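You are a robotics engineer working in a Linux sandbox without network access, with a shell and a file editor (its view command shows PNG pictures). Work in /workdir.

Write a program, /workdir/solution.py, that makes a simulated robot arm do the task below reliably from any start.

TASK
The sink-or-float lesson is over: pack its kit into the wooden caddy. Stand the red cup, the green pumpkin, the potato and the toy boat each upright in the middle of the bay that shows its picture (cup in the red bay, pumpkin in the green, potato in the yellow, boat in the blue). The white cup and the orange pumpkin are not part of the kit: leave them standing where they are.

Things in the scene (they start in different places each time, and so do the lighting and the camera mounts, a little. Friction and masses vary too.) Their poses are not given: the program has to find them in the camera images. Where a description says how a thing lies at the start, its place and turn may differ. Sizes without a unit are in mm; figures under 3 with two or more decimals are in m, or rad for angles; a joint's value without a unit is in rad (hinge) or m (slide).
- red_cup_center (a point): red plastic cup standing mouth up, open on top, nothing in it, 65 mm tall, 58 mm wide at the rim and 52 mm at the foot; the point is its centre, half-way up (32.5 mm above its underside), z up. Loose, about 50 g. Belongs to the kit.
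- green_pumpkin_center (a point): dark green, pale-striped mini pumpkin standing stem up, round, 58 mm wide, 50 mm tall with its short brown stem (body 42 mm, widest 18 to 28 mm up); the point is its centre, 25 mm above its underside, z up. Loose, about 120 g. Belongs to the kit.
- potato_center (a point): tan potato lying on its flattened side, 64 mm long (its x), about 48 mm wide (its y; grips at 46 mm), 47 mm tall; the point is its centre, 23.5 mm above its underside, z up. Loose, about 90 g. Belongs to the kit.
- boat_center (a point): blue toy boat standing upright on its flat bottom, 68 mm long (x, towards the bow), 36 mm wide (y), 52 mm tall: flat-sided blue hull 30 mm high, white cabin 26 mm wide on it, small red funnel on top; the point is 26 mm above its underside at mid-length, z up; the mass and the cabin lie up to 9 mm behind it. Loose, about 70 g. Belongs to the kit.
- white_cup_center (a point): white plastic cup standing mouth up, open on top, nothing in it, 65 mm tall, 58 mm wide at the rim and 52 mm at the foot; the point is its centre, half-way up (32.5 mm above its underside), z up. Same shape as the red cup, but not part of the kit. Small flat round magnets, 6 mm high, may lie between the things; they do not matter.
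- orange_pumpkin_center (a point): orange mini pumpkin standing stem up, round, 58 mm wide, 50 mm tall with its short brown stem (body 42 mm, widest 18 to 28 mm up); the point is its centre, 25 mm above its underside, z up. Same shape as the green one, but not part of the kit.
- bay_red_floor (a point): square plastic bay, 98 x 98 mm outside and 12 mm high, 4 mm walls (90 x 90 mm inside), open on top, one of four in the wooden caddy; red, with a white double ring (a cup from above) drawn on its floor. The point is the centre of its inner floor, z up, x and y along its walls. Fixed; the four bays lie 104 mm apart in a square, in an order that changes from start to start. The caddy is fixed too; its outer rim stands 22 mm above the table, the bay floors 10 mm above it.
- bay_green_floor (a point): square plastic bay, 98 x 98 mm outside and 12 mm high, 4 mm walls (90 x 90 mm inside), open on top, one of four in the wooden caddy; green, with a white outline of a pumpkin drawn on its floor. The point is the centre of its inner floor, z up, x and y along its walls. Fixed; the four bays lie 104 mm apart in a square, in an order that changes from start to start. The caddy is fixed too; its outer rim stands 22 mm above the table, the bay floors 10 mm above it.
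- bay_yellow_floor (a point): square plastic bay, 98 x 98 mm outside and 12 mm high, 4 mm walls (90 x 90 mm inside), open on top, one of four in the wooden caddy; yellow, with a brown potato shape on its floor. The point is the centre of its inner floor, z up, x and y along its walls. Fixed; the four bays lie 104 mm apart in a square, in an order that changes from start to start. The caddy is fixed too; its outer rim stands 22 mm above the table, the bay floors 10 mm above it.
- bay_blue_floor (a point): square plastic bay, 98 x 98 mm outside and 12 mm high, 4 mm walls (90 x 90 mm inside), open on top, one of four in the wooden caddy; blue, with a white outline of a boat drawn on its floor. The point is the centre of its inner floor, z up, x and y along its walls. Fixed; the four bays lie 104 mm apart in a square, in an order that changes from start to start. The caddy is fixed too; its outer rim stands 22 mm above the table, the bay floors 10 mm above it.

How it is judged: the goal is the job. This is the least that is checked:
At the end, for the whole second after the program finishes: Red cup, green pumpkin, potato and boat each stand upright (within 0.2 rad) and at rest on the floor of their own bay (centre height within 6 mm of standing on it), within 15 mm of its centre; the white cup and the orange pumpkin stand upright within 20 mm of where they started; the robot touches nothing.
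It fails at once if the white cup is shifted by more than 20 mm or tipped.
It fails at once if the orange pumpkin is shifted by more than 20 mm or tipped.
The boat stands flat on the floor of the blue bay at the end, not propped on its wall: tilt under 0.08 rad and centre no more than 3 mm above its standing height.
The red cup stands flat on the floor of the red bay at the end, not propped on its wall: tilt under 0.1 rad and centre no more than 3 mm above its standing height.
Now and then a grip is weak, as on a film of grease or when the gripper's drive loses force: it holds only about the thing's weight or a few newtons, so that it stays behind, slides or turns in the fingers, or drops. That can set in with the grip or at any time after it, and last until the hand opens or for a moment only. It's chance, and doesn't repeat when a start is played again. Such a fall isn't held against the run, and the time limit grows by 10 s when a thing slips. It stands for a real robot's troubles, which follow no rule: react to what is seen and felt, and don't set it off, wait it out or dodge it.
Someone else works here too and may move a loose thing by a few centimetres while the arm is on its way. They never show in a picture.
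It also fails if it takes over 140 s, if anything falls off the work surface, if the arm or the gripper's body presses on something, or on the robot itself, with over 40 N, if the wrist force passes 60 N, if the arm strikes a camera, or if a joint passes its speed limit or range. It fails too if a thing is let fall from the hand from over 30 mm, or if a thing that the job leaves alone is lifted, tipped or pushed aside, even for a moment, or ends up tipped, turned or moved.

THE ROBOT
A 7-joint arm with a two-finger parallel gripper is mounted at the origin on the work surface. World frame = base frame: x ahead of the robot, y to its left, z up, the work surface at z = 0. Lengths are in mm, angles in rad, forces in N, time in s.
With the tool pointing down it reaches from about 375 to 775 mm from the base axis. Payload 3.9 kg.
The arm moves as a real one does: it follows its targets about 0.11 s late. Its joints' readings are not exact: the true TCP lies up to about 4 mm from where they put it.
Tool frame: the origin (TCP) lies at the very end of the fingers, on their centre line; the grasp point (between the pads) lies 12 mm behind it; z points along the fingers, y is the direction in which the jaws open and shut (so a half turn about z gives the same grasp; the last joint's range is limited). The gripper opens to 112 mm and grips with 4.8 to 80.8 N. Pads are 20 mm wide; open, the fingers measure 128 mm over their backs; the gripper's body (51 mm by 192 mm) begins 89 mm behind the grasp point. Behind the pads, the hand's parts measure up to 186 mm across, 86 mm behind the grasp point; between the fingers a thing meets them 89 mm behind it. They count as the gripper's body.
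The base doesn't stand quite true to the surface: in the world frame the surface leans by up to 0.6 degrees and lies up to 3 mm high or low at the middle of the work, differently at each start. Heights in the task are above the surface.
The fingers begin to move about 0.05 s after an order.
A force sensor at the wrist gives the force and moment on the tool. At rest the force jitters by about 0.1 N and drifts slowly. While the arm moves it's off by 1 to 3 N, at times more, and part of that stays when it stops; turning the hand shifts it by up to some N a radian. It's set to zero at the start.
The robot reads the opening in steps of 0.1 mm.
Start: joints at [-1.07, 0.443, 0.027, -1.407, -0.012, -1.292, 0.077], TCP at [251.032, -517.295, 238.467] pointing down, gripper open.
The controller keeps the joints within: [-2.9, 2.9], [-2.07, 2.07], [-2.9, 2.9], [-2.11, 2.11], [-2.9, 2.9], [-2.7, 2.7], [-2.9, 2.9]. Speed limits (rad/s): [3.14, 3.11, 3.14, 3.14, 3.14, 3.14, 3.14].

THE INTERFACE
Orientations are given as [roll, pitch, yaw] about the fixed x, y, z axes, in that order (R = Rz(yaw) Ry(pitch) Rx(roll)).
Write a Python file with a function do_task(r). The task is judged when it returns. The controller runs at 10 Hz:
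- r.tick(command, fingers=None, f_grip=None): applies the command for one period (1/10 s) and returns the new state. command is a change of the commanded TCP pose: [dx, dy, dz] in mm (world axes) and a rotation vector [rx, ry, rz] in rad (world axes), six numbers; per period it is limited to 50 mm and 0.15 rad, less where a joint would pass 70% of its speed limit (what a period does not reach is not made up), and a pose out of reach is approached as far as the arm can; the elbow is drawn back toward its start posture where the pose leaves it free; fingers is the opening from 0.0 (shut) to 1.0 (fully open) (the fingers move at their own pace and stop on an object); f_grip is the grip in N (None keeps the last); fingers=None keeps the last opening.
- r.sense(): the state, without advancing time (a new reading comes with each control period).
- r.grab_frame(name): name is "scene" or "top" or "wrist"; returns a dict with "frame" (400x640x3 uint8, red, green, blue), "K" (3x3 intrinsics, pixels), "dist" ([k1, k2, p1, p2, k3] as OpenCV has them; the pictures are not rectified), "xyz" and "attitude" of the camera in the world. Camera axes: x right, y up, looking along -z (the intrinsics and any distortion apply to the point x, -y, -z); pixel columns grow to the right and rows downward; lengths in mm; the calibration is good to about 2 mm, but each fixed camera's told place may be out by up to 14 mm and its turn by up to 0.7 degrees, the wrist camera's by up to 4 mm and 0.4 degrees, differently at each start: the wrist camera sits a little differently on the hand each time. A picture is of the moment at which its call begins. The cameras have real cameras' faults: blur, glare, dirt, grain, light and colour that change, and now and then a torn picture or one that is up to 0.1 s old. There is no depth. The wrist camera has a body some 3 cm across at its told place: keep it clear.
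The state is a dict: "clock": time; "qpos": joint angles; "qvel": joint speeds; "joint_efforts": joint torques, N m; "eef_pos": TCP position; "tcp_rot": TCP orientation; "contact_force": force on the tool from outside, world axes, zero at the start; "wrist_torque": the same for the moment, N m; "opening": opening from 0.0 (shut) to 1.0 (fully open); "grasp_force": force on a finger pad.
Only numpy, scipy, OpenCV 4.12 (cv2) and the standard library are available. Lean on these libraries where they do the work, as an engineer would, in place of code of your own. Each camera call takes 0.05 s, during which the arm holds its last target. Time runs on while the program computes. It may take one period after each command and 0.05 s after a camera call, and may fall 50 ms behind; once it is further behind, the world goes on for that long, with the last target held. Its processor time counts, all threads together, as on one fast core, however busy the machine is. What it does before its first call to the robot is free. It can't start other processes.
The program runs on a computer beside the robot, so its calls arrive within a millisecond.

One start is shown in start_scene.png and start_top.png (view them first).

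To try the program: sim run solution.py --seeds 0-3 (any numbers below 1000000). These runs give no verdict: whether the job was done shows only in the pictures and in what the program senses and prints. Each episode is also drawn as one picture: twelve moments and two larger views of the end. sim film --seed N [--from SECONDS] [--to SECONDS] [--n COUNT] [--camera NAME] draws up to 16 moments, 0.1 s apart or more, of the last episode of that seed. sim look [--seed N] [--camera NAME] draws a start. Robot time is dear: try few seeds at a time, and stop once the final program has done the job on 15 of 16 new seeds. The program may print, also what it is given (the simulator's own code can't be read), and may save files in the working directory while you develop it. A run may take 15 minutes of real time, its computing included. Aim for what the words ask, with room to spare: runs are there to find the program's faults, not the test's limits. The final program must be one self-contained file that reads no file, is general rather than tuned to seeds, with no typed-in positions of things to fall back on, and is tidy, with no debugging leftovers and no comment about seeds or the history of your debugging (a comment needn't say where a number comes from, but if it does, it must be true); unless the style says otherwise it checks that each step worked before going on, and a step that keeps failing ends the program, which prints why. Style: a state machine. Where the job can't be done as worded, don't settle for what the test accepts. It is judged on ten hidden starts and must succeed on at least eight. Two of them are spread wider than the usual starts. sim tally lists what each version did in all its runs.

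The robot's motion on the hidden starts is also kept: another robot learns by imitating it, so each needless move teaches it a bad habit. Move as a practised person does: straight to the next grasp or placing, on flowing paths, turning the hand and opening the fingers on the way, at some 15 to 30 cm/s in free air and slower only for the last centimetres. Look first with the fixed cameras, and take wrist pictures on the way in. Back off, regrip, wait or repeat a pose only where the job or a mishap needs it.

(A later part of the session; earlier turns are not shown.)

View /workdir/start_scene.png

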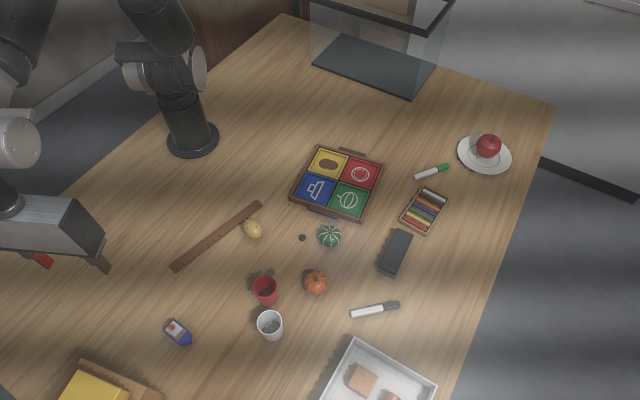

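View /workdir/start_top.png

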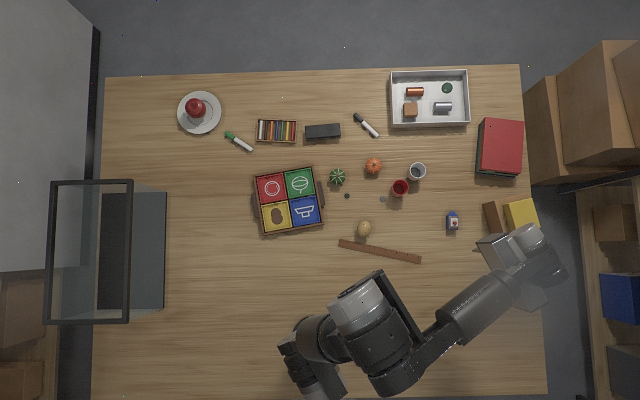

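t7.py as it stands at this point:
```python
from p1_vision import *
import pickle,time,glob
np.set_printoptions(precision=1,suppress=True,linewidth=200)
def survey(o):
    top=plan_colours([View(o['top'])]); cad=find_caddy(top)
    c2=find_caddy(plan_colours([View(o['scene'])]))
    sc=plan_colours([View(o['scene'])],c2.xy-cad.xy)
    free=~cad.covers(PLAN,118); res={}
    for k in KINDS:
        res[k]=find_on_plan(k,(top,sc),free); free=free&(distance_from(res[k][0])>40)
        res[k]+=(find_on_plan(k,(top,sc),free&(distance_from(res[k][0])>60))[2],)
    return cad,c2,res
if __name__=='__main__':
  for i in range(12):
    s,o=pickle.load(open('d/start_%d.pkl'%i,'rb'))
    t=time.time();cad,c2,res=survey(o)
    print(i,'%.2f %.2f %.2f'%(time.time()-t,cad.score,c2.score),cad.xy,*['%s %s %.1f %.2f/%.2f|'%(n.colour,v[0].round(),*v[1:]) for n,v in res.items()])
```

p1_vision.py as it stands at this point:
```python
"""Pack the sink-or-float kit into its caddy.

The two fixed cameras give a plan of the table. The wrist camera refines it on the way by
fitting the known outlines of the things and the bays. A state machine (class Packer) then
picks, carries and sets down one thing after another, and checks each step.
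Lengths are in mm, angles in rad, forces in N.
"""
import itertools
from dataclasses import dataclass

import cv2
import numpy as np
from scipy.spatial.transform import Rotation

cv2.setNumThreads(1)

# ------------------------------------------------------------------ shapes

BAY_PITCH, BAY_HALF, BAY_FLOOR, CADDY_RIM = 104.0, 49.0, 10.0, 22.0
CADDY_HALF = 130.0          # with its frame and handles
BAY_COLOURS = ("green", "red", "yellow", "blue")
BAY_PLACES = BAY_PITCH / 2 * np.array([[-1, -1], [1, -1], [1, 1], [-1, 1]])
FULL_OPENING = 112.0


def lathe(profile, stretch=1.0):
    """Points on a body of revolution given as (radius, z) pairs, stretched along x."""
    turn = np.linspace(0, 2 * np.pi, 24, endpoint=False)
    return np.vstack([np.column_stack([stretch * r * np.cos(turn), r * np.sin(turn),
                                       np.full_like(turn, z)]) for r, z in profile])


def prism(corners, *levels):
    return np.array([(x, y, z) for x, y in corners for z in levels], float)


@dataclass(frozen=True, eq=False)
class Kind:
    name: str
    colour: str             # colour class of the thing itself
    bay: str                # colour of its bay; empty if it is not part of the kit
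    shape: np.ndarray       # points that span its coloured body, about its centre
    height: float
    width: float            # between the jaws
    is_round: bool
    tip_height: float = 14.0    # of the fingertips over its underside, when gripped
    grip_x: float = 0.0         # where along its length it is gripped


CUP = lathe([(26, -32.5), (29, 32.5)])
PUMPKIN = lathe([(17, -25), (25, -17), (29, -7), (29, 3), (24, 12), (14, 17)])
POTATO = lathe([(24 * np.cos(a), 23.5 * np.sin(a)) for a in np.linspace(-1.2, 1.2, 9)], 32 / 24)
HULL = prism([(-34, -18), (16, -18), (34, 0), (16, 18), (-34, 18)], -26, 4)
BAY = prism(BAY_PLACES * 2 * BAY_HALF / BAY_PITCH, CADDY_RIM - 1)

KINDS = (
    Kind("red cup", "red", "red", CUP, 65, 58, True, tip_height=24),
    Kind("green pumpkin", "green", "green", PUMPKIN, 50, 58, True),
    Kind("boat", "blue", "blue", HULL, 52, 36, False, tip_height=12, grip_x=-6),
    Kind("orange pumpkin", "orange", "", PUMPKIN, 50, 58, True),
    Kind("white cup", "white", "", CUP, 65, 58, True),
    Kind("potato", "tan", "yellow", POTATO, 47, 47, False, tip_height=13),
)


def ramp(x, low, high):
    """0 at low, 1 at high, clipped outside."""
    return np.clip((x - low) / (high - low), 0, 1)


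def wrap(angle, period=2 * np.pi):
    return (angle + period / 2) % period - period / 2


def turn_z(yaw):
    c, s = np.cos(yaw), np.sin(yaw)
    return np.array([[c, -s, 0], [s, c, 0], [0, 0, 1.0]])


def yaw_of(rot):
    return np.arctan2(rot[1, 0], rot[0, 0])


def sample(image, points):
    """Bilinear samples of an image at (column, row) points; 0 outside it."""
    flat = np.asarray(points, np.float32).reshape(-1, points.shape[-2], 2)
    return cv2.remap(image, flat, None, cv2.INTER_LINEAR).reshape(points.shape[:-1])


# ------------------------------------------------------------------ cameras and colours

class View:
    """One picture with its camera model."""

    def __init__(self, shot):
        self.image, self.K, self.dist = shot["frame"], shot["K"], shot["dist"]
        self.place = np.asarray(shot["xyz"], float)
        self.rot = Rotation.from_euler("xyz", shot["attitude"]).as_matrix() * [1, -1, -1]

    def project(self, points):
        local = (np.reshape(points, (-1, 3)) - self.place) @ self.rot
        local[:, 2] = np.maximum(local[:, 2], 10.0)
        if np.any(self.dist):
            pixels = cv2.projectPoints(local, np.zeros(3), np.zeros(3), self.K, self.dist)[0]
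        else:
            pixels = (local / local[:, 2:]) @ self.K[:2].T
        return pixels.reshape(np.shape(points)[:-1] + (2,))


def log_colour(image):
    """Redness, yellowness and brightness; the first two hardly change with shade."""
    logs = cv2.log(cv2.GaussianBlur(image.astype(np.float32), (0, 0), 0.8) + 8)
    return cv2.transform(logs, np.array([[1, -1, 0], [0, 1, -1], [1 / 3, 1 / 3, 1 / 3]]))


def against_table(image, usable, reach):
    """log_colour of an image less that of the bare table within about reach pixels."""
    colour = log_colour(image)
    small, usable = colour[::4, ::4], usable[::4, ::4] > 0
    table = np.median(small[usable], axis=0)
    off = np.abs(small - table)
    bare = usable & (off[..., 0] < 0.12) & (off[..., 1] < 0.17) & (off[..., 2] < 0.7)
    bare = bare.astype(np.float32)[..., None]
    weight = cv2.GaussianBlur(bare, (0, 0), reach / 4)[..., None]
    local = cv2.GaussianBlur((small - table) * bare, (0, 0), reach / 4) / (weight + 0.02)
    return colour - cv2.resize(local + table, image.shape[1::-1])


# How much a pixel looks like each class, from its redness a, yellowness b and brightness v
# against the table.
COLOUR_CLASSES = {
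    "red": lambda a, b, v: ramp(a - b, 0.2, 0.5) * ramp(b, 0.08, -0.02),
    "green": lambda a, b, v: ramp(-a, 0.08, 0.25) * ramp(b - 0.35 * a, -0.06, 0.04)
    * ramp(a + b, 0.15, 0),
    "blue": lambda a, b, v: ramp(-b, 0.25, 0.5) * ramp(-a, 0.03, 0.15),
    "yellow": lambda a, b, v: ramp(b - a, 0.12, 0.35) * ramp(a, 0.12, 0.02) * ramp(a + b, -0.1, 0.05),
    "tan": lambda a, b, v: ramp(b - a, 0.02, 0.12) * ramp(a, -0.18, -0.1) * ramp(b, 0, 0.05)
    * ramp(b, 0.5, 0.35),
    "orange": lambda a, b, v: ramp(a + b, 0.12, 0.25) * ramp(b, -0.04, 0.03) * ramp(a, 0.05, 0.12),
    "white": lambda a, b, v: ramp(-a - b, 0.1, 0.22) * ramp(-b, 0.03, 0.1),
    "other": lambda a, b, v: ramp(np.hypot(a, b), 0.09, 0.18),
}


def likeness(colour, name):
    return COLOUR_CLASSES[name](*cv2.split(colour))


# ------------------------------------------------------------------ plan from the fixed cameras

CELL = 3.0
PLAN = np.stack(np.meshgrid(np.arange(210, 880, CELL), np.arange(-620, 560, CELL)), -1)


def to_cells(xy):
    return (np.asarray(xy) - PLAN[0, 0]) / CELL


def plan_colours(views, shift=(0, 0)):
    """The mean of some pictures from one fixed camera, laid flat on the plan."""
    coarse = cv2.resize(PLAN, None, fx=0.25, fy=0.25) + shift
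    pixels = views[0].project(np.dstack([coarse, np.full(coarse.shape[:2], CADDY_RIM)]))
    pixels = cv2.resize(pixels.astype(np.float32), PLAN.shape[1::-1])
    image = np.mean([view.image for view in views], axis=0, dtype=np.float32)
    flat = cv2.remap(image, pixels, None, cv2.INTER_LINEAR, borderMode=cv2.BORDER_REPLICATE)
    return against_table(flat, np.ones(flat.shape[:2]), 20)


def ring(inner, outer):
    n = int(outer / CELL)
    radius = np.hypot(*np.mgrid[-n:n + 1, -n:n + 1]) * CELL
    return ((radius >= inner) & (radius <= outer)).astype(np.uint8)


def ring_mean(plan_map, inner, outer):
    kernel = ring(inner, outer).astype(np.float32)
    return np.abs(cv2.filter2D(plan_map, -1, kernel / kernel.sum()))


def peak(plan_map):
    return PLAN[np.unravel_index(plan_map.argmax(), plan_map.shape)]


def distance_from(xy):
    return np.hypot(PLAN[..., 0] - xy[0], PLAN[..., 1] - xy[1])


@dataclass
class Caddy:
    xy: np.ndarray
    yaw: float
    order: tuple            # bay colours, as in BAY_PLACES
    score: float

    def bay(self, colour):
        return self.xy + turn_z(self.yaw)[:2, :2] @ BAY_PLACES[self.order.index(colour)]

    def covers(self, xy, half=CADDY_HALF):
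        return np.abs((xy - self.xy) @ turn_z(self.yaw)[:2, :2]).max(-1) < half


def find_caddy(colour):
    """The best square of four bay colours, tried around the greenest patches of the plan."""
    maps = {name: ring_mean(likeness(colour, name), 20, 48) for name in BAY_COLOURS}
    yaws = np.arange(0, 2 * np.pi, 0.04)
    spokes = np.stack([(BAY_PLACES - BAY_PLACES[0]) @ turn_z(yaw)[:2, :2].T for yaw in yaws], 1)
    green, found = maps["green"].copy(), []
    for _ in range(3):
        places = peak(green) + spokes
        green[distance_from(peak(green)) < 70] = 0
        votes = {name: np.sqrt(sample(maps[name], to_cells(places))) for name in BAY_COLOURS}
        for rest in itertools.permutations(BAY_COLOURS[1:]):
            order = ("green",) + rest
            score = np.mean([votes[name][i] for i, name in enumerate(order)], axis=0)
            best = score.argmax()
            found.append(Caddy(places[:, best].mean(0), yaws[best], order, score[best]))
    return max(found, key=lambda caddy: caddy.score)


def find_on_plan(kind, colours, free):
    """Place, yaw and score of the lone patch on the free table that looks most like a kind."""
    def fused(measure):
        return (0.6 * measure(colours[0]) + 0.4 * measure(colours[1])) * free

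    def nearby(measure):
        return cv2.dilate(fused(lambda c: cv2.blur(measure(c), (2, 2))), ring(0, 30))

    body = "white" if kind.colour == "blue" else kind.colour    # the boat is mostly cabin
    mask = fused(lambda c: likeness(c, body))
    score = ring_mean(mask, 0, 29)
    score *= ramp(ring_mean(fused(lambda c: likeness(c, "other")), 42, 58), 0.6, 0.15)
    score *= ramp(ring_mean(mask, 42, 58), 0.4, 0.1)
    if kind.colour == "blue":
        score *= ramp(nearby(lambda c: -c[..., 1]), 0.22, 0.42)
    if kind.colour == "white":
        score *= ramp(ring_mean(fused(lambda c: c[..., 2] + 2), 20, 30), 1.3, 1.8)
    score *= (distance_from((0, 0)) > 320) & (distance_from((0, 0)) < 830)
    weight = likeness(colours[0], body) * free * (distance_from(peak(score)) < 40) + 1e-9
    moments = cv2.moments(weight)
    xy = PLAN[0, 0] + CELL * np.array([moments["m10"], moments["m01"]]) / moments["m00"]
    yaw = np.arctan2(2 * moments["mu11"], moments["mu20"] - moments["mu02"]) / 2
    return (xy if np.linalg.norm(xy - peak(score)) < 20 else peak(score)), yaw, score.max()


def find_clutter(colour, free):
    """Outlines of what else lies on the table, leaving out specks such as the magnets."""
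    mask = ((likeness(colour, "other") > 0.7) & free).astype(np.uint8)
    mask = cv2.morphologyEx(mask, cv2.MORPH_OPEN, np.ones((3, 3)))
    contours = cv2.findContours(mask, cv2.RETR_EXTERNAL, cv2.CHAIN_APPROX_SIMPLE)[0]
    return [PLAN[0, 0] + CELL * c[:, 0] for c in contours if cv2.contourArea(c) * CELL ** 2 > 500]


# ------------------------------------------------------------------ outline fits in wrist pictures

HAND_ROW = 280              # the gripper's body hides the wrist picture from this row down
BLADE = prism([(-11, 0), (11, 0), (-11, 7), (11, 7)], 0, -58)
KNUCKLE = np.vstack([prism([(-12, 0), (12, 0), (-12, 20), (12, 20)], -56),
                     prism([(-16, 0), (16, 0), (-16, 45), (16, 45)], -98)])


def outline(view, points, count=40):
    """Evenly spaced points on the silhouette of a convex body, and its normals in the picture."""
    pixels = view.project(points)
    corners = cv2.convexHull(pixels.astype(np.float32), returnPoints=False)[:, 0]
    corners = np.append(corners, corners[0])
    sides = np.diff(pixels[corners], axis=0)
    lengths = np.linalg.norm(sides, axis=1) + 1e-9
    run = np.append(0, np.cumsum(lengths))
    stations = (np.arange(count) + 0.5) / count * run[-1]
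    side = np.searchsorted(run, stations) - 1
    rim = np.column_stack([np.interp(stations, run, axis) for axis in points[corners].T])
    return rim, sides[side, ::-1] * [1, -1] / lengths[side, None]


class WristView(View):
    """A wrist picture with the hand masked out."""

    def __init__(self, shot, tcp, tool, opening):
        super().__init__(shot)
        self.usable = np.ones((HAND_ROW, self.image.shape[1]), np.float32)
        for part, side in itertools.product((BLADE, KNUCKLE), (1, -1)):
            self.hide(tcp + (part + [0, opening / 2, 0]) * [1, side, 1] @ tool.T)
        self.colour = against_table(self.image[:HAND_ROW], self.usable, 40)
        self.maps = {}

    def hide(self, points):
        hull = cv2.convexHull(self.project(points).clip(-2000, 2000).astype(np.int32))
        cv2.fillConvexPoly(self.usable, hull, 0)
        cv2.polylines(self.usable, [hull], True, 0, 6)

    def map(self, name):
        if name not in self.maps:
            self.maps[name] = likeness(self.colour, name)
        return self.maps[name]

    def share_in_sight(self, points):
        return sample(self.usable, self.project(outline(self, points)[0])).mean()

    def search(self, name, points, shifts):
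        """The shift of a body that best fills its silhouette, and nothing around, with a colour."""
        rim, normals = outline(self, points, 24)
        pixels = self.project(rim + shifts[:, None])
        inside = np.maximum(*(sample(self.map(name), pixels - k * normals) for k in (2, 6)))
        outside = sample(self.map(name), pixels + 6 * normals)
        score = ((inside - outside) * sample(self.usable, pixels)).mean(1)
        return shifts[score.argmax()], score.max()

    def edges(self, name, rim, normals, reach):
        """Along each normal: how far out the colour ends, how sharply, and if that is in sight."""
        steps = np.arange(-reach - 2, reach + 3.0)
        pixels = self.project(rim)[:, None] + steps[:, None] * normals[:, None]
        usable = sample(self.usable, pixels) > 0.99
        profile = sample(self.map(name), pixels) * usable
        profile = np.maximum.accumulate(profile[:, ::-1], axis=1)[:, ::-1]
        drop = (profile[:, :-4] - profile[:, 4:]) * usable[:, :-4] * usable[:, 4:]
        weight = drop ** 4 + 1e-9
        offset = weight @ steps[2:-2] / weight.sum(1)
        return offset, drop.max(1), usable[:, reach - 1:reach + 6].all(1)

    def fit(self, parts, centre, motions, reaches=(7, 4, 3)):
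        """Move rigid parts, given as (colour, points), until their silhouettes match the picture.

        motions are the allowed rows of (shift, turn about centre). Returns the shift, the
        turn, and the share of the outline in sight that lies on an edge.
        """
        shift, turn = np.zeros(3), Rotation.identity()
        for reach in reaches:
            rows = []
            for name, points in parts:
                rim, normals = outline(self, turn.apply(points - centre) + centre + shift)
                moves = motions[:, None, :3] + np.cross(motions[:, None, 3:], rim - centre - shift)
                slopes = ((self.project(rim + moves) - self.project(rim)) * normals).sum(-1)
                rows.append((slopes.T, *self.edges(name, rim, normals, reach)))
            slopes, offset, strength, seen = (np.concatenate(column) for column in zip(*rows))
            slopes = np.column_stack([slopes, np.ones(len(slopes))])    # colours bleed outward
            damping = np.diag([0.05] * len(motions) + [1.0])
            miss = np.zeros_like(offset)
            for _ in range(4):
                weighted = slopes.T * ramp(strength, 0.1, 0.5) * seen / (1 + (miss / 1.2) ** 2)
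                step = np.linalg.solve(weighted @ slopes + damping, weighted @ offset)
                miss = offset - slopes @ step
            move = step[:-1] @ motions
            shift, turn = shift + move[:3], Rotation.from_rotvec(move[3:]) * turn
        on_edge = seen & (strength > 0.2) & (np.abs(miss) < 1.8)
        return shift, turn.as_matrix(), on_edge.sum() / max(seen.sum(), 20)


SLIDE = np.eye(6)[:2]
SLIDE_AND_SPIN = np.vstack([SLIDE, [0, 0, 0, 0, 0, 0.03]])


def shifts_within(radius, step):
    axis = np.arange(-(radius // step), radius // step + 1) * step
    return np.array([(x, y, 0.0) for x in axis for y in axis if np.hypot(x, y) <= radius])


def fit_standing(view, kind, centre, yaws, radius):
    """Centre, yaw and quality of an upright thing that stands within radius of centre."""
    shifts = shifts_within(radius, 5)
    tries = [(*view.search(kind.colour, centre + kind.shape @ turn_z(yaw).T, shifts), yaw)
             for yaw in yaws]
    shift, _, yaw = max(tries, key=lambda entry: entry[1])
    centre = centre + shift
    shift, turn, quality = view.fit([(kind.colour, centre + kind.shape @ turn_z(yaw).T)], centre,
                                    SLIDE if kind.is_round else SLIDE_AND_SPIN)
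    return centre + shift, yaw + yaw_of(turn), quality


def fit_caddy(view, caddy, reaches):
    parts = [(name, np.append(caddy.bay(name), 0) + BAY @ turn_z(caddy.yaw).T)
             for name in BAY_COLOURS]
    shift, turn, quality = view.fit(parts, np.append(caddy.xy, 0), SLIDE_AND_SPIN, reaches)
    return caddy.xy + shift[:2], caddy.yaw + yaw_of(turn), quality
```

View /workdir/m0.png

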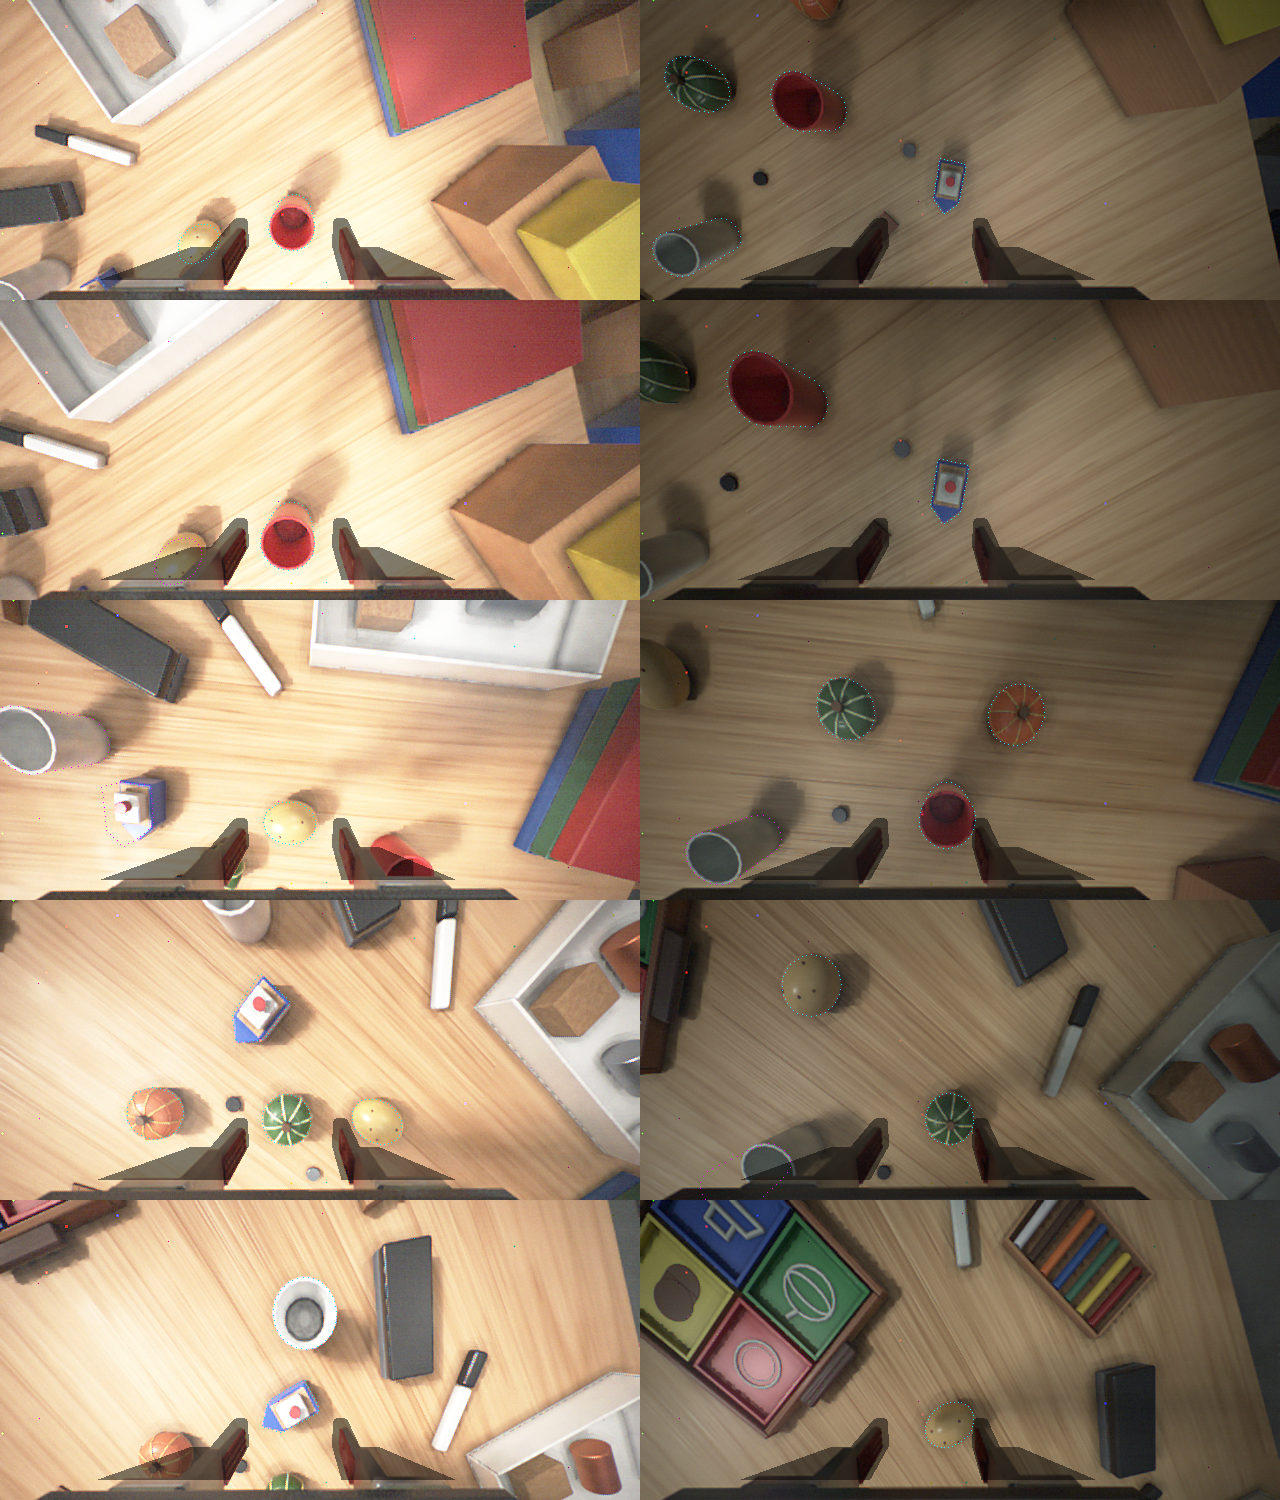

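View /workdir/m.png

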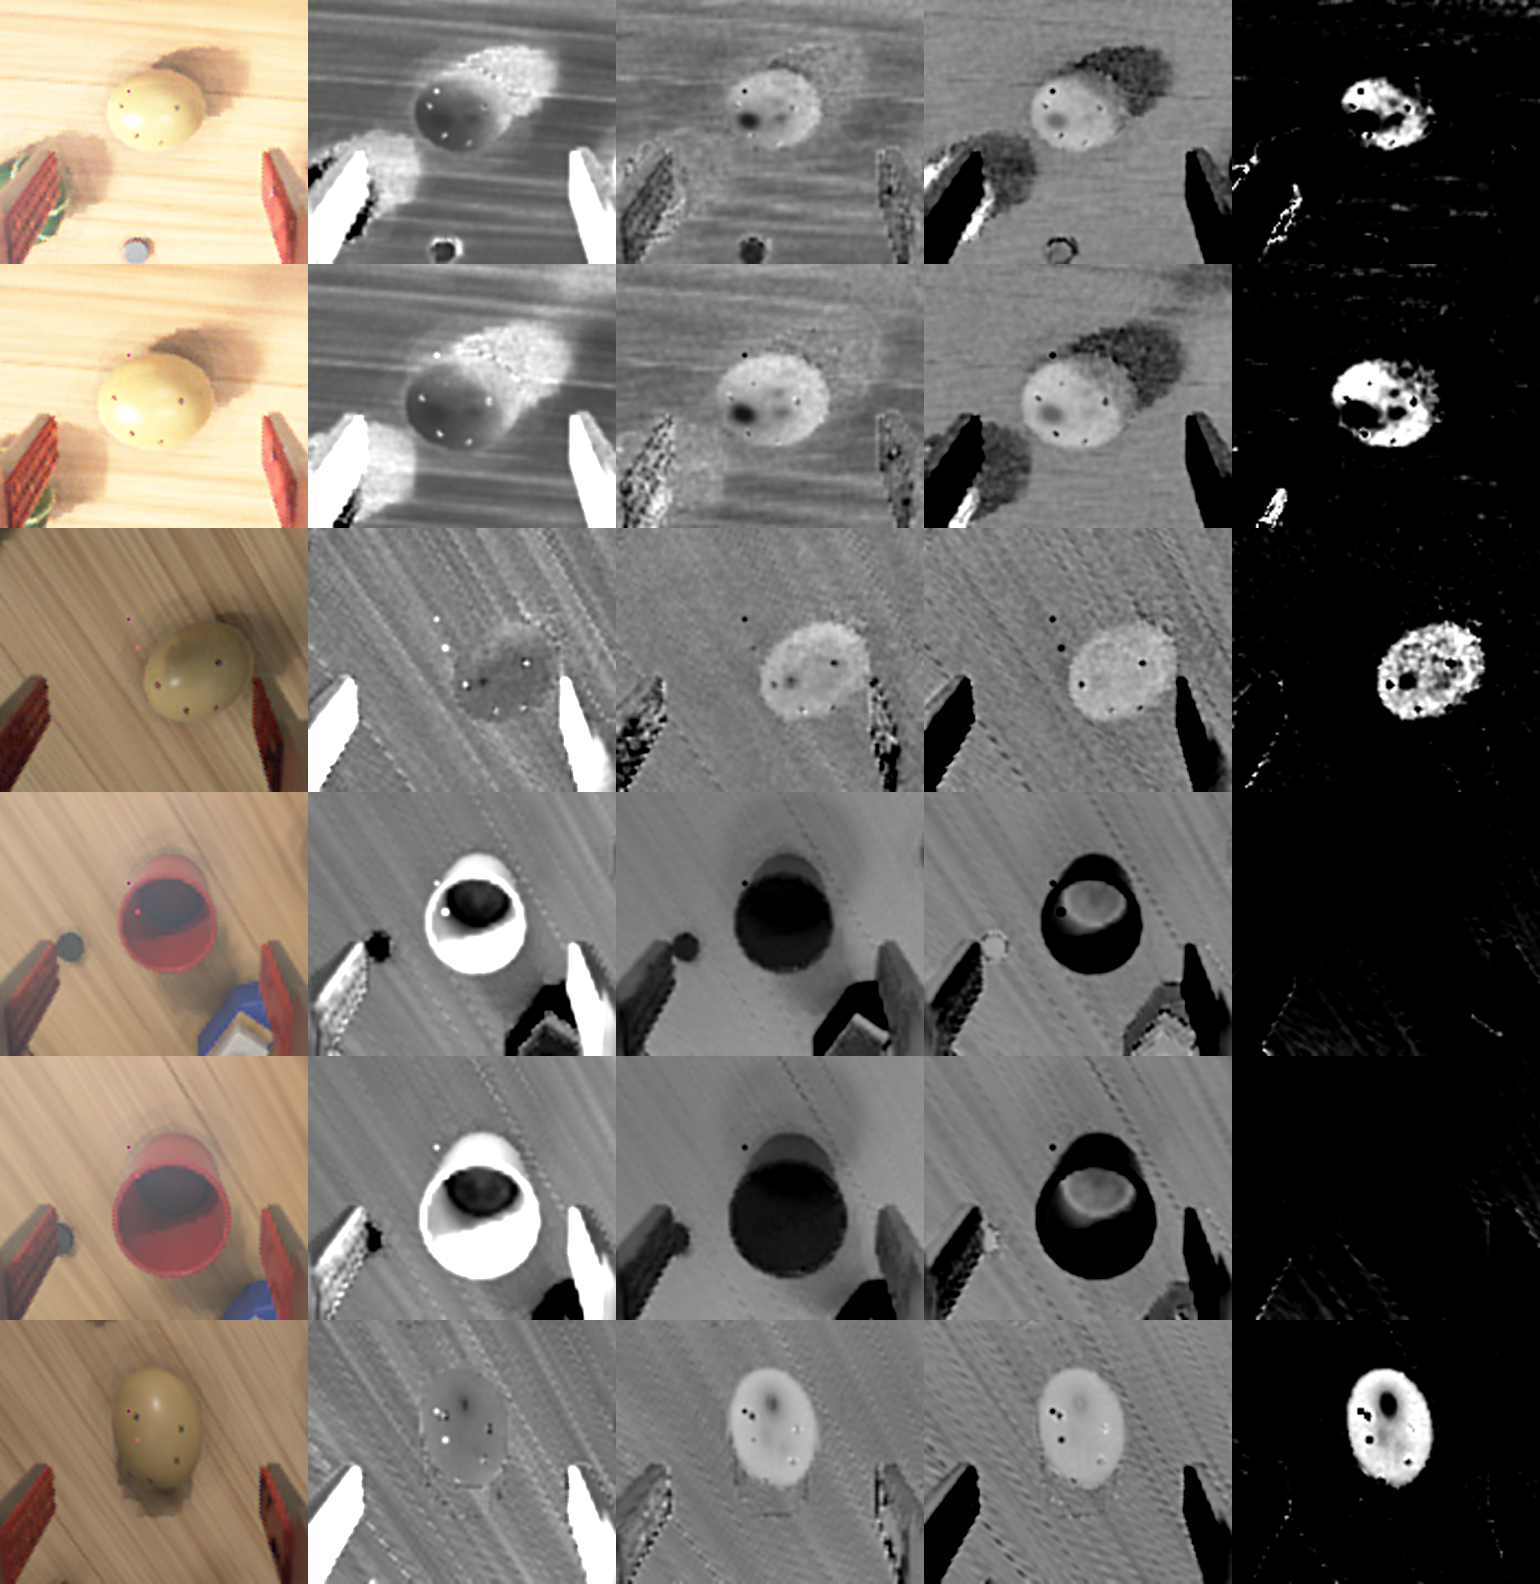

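```bash
cd /workdir; cat > t10.py <<'E'
from t7 import *
rows=[]
for i in [3,10,0,9]:
    s,o=pickle.load(open('d/start_%d.pkl'%i,'rb'))
    for n in ('top','scene'):
        c=plan_colours([View(o[n])])
        rows.append(np.hstack([x.T[::-1,::-1][:190,60:] for x in (likeness(c,'green'),likeness(c,'white'),likeness(c,'tan'),likeness(c,'other'),np.clip(c[...,2]*.5+.6,0,1))]))
cv2.imwrite('m.png',(np.vstack(rows)*255).astype(np.uint8))
E
python3 t10.py
```

View /workdir/m.png

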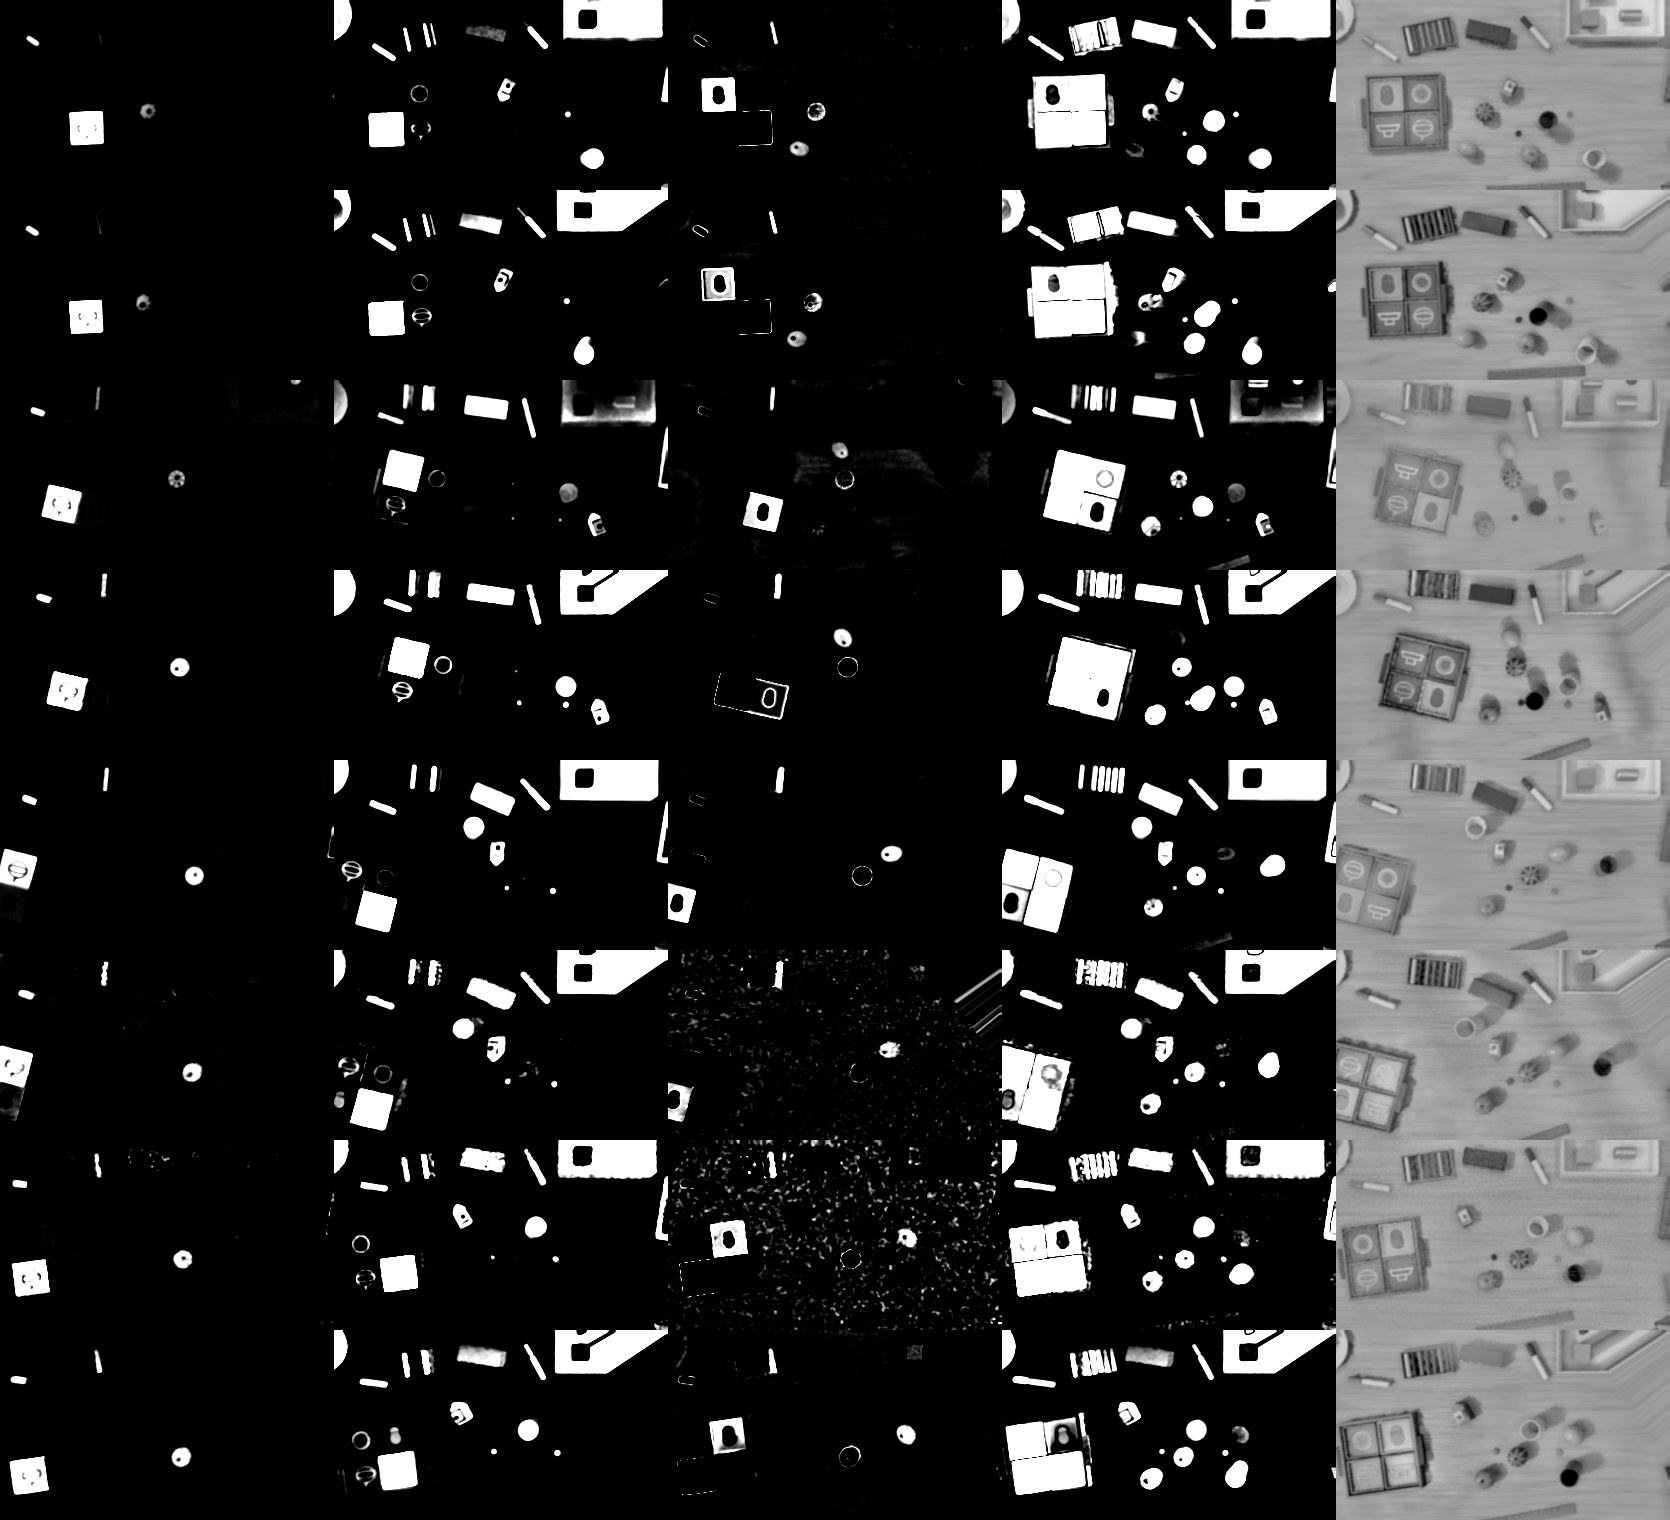

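```bash
cd /workdir; python3 - <<'E'
s=open('p1_vision.py').read()
s=s.replace('''ramp(-a, 0.08, 0.25) * ramp(b - 0.35 * a, -0.06, 0.04)
    * ramp(a + b, 0.15, 0),''','''ramp(-a, 0.03, 0.18) * ramp(b - a, 0.06, 0.16)
    * ramp(b - 0.35 * a, -0.06, 0.04) * ramp(a + b, 0.15, 0),''')
s=s.replace('''    score *= ramp(ring_mean(mask, 42, 58), 0.4, 0.1)
''','''    runs_on = cv2.dilate(cv2.blur(likeness(colours[0], body) * free, (7, 7)), ring(46, 50))
    score *= 1 - 0.8 * ramp(runs_on, 0.4, 0.9)
''')
s=s.replace('''    "orange": lambda''','''    "tan edge": lambda a, b, v: np.clip((b - a) / 0.11, -1.5, 1.5),
    "orange": lambda''')
s=s.replace('''        profile = sample(self.map(name), pixels) * usable
        profile = np.maximum.accumulate(profile[:, ::-1], axis=1)[:, ::-1]
        drop = (profile[:, :-4] - profile[:, 4:]) * usable[:, :-4] * usable[:, 4:]
''','''        if name == "tan":       # too like the table for a threshold, most of all in shade
            profile = sample(self.map("tan edge"), pixels)
        else:                   # fill in stripes and pictures inside the outline
            profile = sample(self.map(name), pixels) * usable
            profile = np.maximum.accumulate(profile[:, ::-1], axis=1)[:, ::-1]
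        drop = (profile[:, :-4] - profile[:, 4:]).clip(0) * usable[:, :-4] * usable[:, 4:]
''')
open('p1_vision.py','w').write(s)
E
python3 t7.py | sed -E 's/\[[^]]*\] -?[0-9.]+ //g'; python3 t8.py | grep -A1 -E "potato|green"
```

```text
0 0.26 0.84 0.73 [491.5 295.2] red 0.89/0.19| green 0.87/0.39| blue 0.73/0.19| orange 0.69/0.20| white 0.88/0.44| tan 0.72/0.34|
1 0.26 0.96 0.95 [498.5 300.8] red 0.86/0.10| green 0.90/0.36| blue 0.73/0.22| orange 0.89/0.21| white 0.72/0.42| tan 0.46/0.07|
2 0.27 0.94 0.96 [489.  113.9] red 0.89/0.20| green 0.80/0.38| blue 0.82/0.37| orange 0.86/0.17| white 0.95/0.44| tan 0.72/0.26|
3 0.27 0.89 0.91 [544.9 172. ] red 0.88/0.27| green 0.46/0.29| blue 0.60/0.06| orange 0.96/0.22| white 0.85/0.39| tan 0.48/0.13|
4 0.27 0.95 0.73 [619.5 160.7] red 0.81/0.14| green 0.85/0.34| blue 0.74/0.08| orange 0.91/0.12| white 0.84/0.41| tan 0.55/0.12|
5 0.26 0.93 0.84 [644.6 130.1] red 0.87/0.22| green 0.85/0.01| blue 0.85/0.22| orange 0.81/0.10| white 0.88/0.55| tan 0.54/0.12|
6 0.27 0.95 0.95 [459.9 178.1] red 0.84/0.18| green 0.91/0.39| blue 0.72/0.33| orange 0.79/0.20| white 0.80/0.44| tan 0.72/0.36|
7 0.28 0.95 0.95 [549.2 179.3] red 0.88/0.21| green 0.91/0.36| blue 0.86/0.49| orange 0.84/0.10| white 0.89/0.44| tan 0.60/0.26|
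8 0.27 0.95 0.96 [451.1 168.6] red 0.78/0.22| green 0.82/0.19| blue 0.73/0.34| orange 0.88/0.24| white 0.74/0.40| tan 0.62/0.34|
9 0.28 0.92 0.69 [521.4 247.7] red 0.85/0.15| green 0.91/0.37| blue 0.80/0.29| orange 0.90/0.22| white 0.89/0.42| tan 0.80/0.29|
10 0.28 0.89 0.96 [548.1 129. ] red 0.67/0.15| green 0.74/0.35| blue 0.62/0.35| orange 0.79/0.12| white 0.51/0.42| tan 0.55/0.25|
11 0.26 0.95 0.95 [601.4 188.4] red 0.85/0.08| green 0.91/0.24| blue 0.77/0.04| orange 0.92/0.01| white 0.77/0.47| tan 0.63/0.04|
green pumpkin 20 20 [ 519.3 -206.6    0. ] off [-13.5  -4.1] dyaw 1.08 q 0.97
     (-0.5 1.8 0.00 q1.0) (0.1 0.7 0.00 q1.0) (0.3 0.2 0.00 q1.0) (0.3 0.3 0.00 q1.0) (0.5 0.1 0.00 q1.0) (0.3 0.4 0.00 q1.0) (0.3 -0.2 0.00 q1.0) (0.3 -0.1 0.00 q0.9) (0.3 -0.7 0.00 q1.0)
--
potato 34 34 [ 587.2 -289.7   -1.4] off [-12.1   0.9] dyaw 0.04 q 0.95
     (-0.4 0.5 -0.02 q0.9) (-0.9 0.8 0.05 q0.9) (-0.9 0.1 0.03 q0.9) (-1.2 -0.1 0.00 q0.9) (-0.8 -0.3 0.02 q0.9) (-0.7 -0.5 -0.02 q1.0) (-0.5 -0.5 0.00 q0.9) (-0.4 -0.7 -0.01 q1.0) (-0.2 -1.4 -0.01 q1.0) (0.1 -2.0 -0.01 q0.9)
--
green pumpkin 32 32 [ 611.9 -165.2    0. ] off [  6.9 -20.1] dyaw 0.44 q 0.95
     (-0.9 -1.1 0.00 q1.0) (-1.4 -1.5 0.00 q1.0) (-1.2 -2.1 0.00 q1.0) (-1.6 -2.0 0.00 q1.0) (-1.3 -1.8 0.00 q1.0) (-1.4 -2.1 0.00 q1.0) (-1.4 -2.3 0.00 q1.0) (-1.3 -2.5 0.00 q1.0)
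--
potato 34 34 [625.3  33.8  -0.1] off [  5.6 -23.5] dyaw -0.15 q 0.95
     (0.1 -0.6 -0.03 q1.0) (-0.6 -0.8 0.02 q1.0) (-1.2 -1.2 0.06 q0.9) (-0.5 -1.0 0.05 q0.9) (-0.6 -1.0 0.03 q0.9) (-0.4 -0.7 0.10 q0.9) (0.0 -1.6 0.02 q1.0) (-0.6 -1.3 0.19 q1.0)
--
green pumpkin 41 39 [ 592.3 -259.4    0. ] off [-21.2  -2.5] dyaw 0.76 q 0.95
     (0.5 5.6 0.00 q0.9) (-0.5 5.2 0.00 q0.8) (-0.2 4.7 0.00 q0.8) (0.3 4.6 0.00 q0.8) (-0.1 4.9 0.00 q0.8) (-0.3 4.5 0.00 q0.8) (0.8 3.2 0.00 q0.8) (-0.4 2.6 0.00 q0.6)
--
potato 45 45 [ 695.7 -159.4    1.2] off [-22.2  -4.2] dyaw -0.26 q 0.97
     (0.9 -0.3 0.01 q1.0) (1.2 0.0 0.05 q0.9) (1.8 0.3 0.08 q0.9) (2.4 -0.3 0.13 q1.0) (2.0 0.1 0.11 q0.9) (2.2 -0.1 0.13 q0.9) (2.9 0.4 0.15 q1.0) (2.1 -0.2 0.08 q1.0)
--
green pumpkin 44 43 [538.2 -57.2   0. ] off [-9.5  4.3] dyaw 0.93 q 1.00
     (-0.0 0.3 0.00 q1.0) (0.1 0.1 0.00 q1.0) (0.0 -0.0 0.00 q1.0) (-0.1 -0.0 0.00 q1.0) (-0.1 -0.2 0.00 q1.0) (0.2 -0.2 0.00 q1.0) (0.3 -0.2 0.00 q1.0) (0.4 -0.1 0.00 q1.0) (0.2 -0.3 0.00 q1.0) (0.2 -0.6 0.00 q1.0) (0.2 -0.6 0.00 q1.0)
--
potato 10 10 [427.7  -8.    1.2] off [-6.2  4.3] dyaw -0.24 q 1.00
     (0.0 0.0 0.01 q1.0) (-0.0 0.0 -0.00 q1.0) (-0.2 -0.0 -0.02 q0.9) (0.1 0.1 0.00 q1.0) (-0.0 0.1 -0.03 q1.0) (0.2 -0.0 -0.02 q1.0) (0.3 -0.1 -0.00 q1.0) (-0.1 -0.2 0.02 q1.0)
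```

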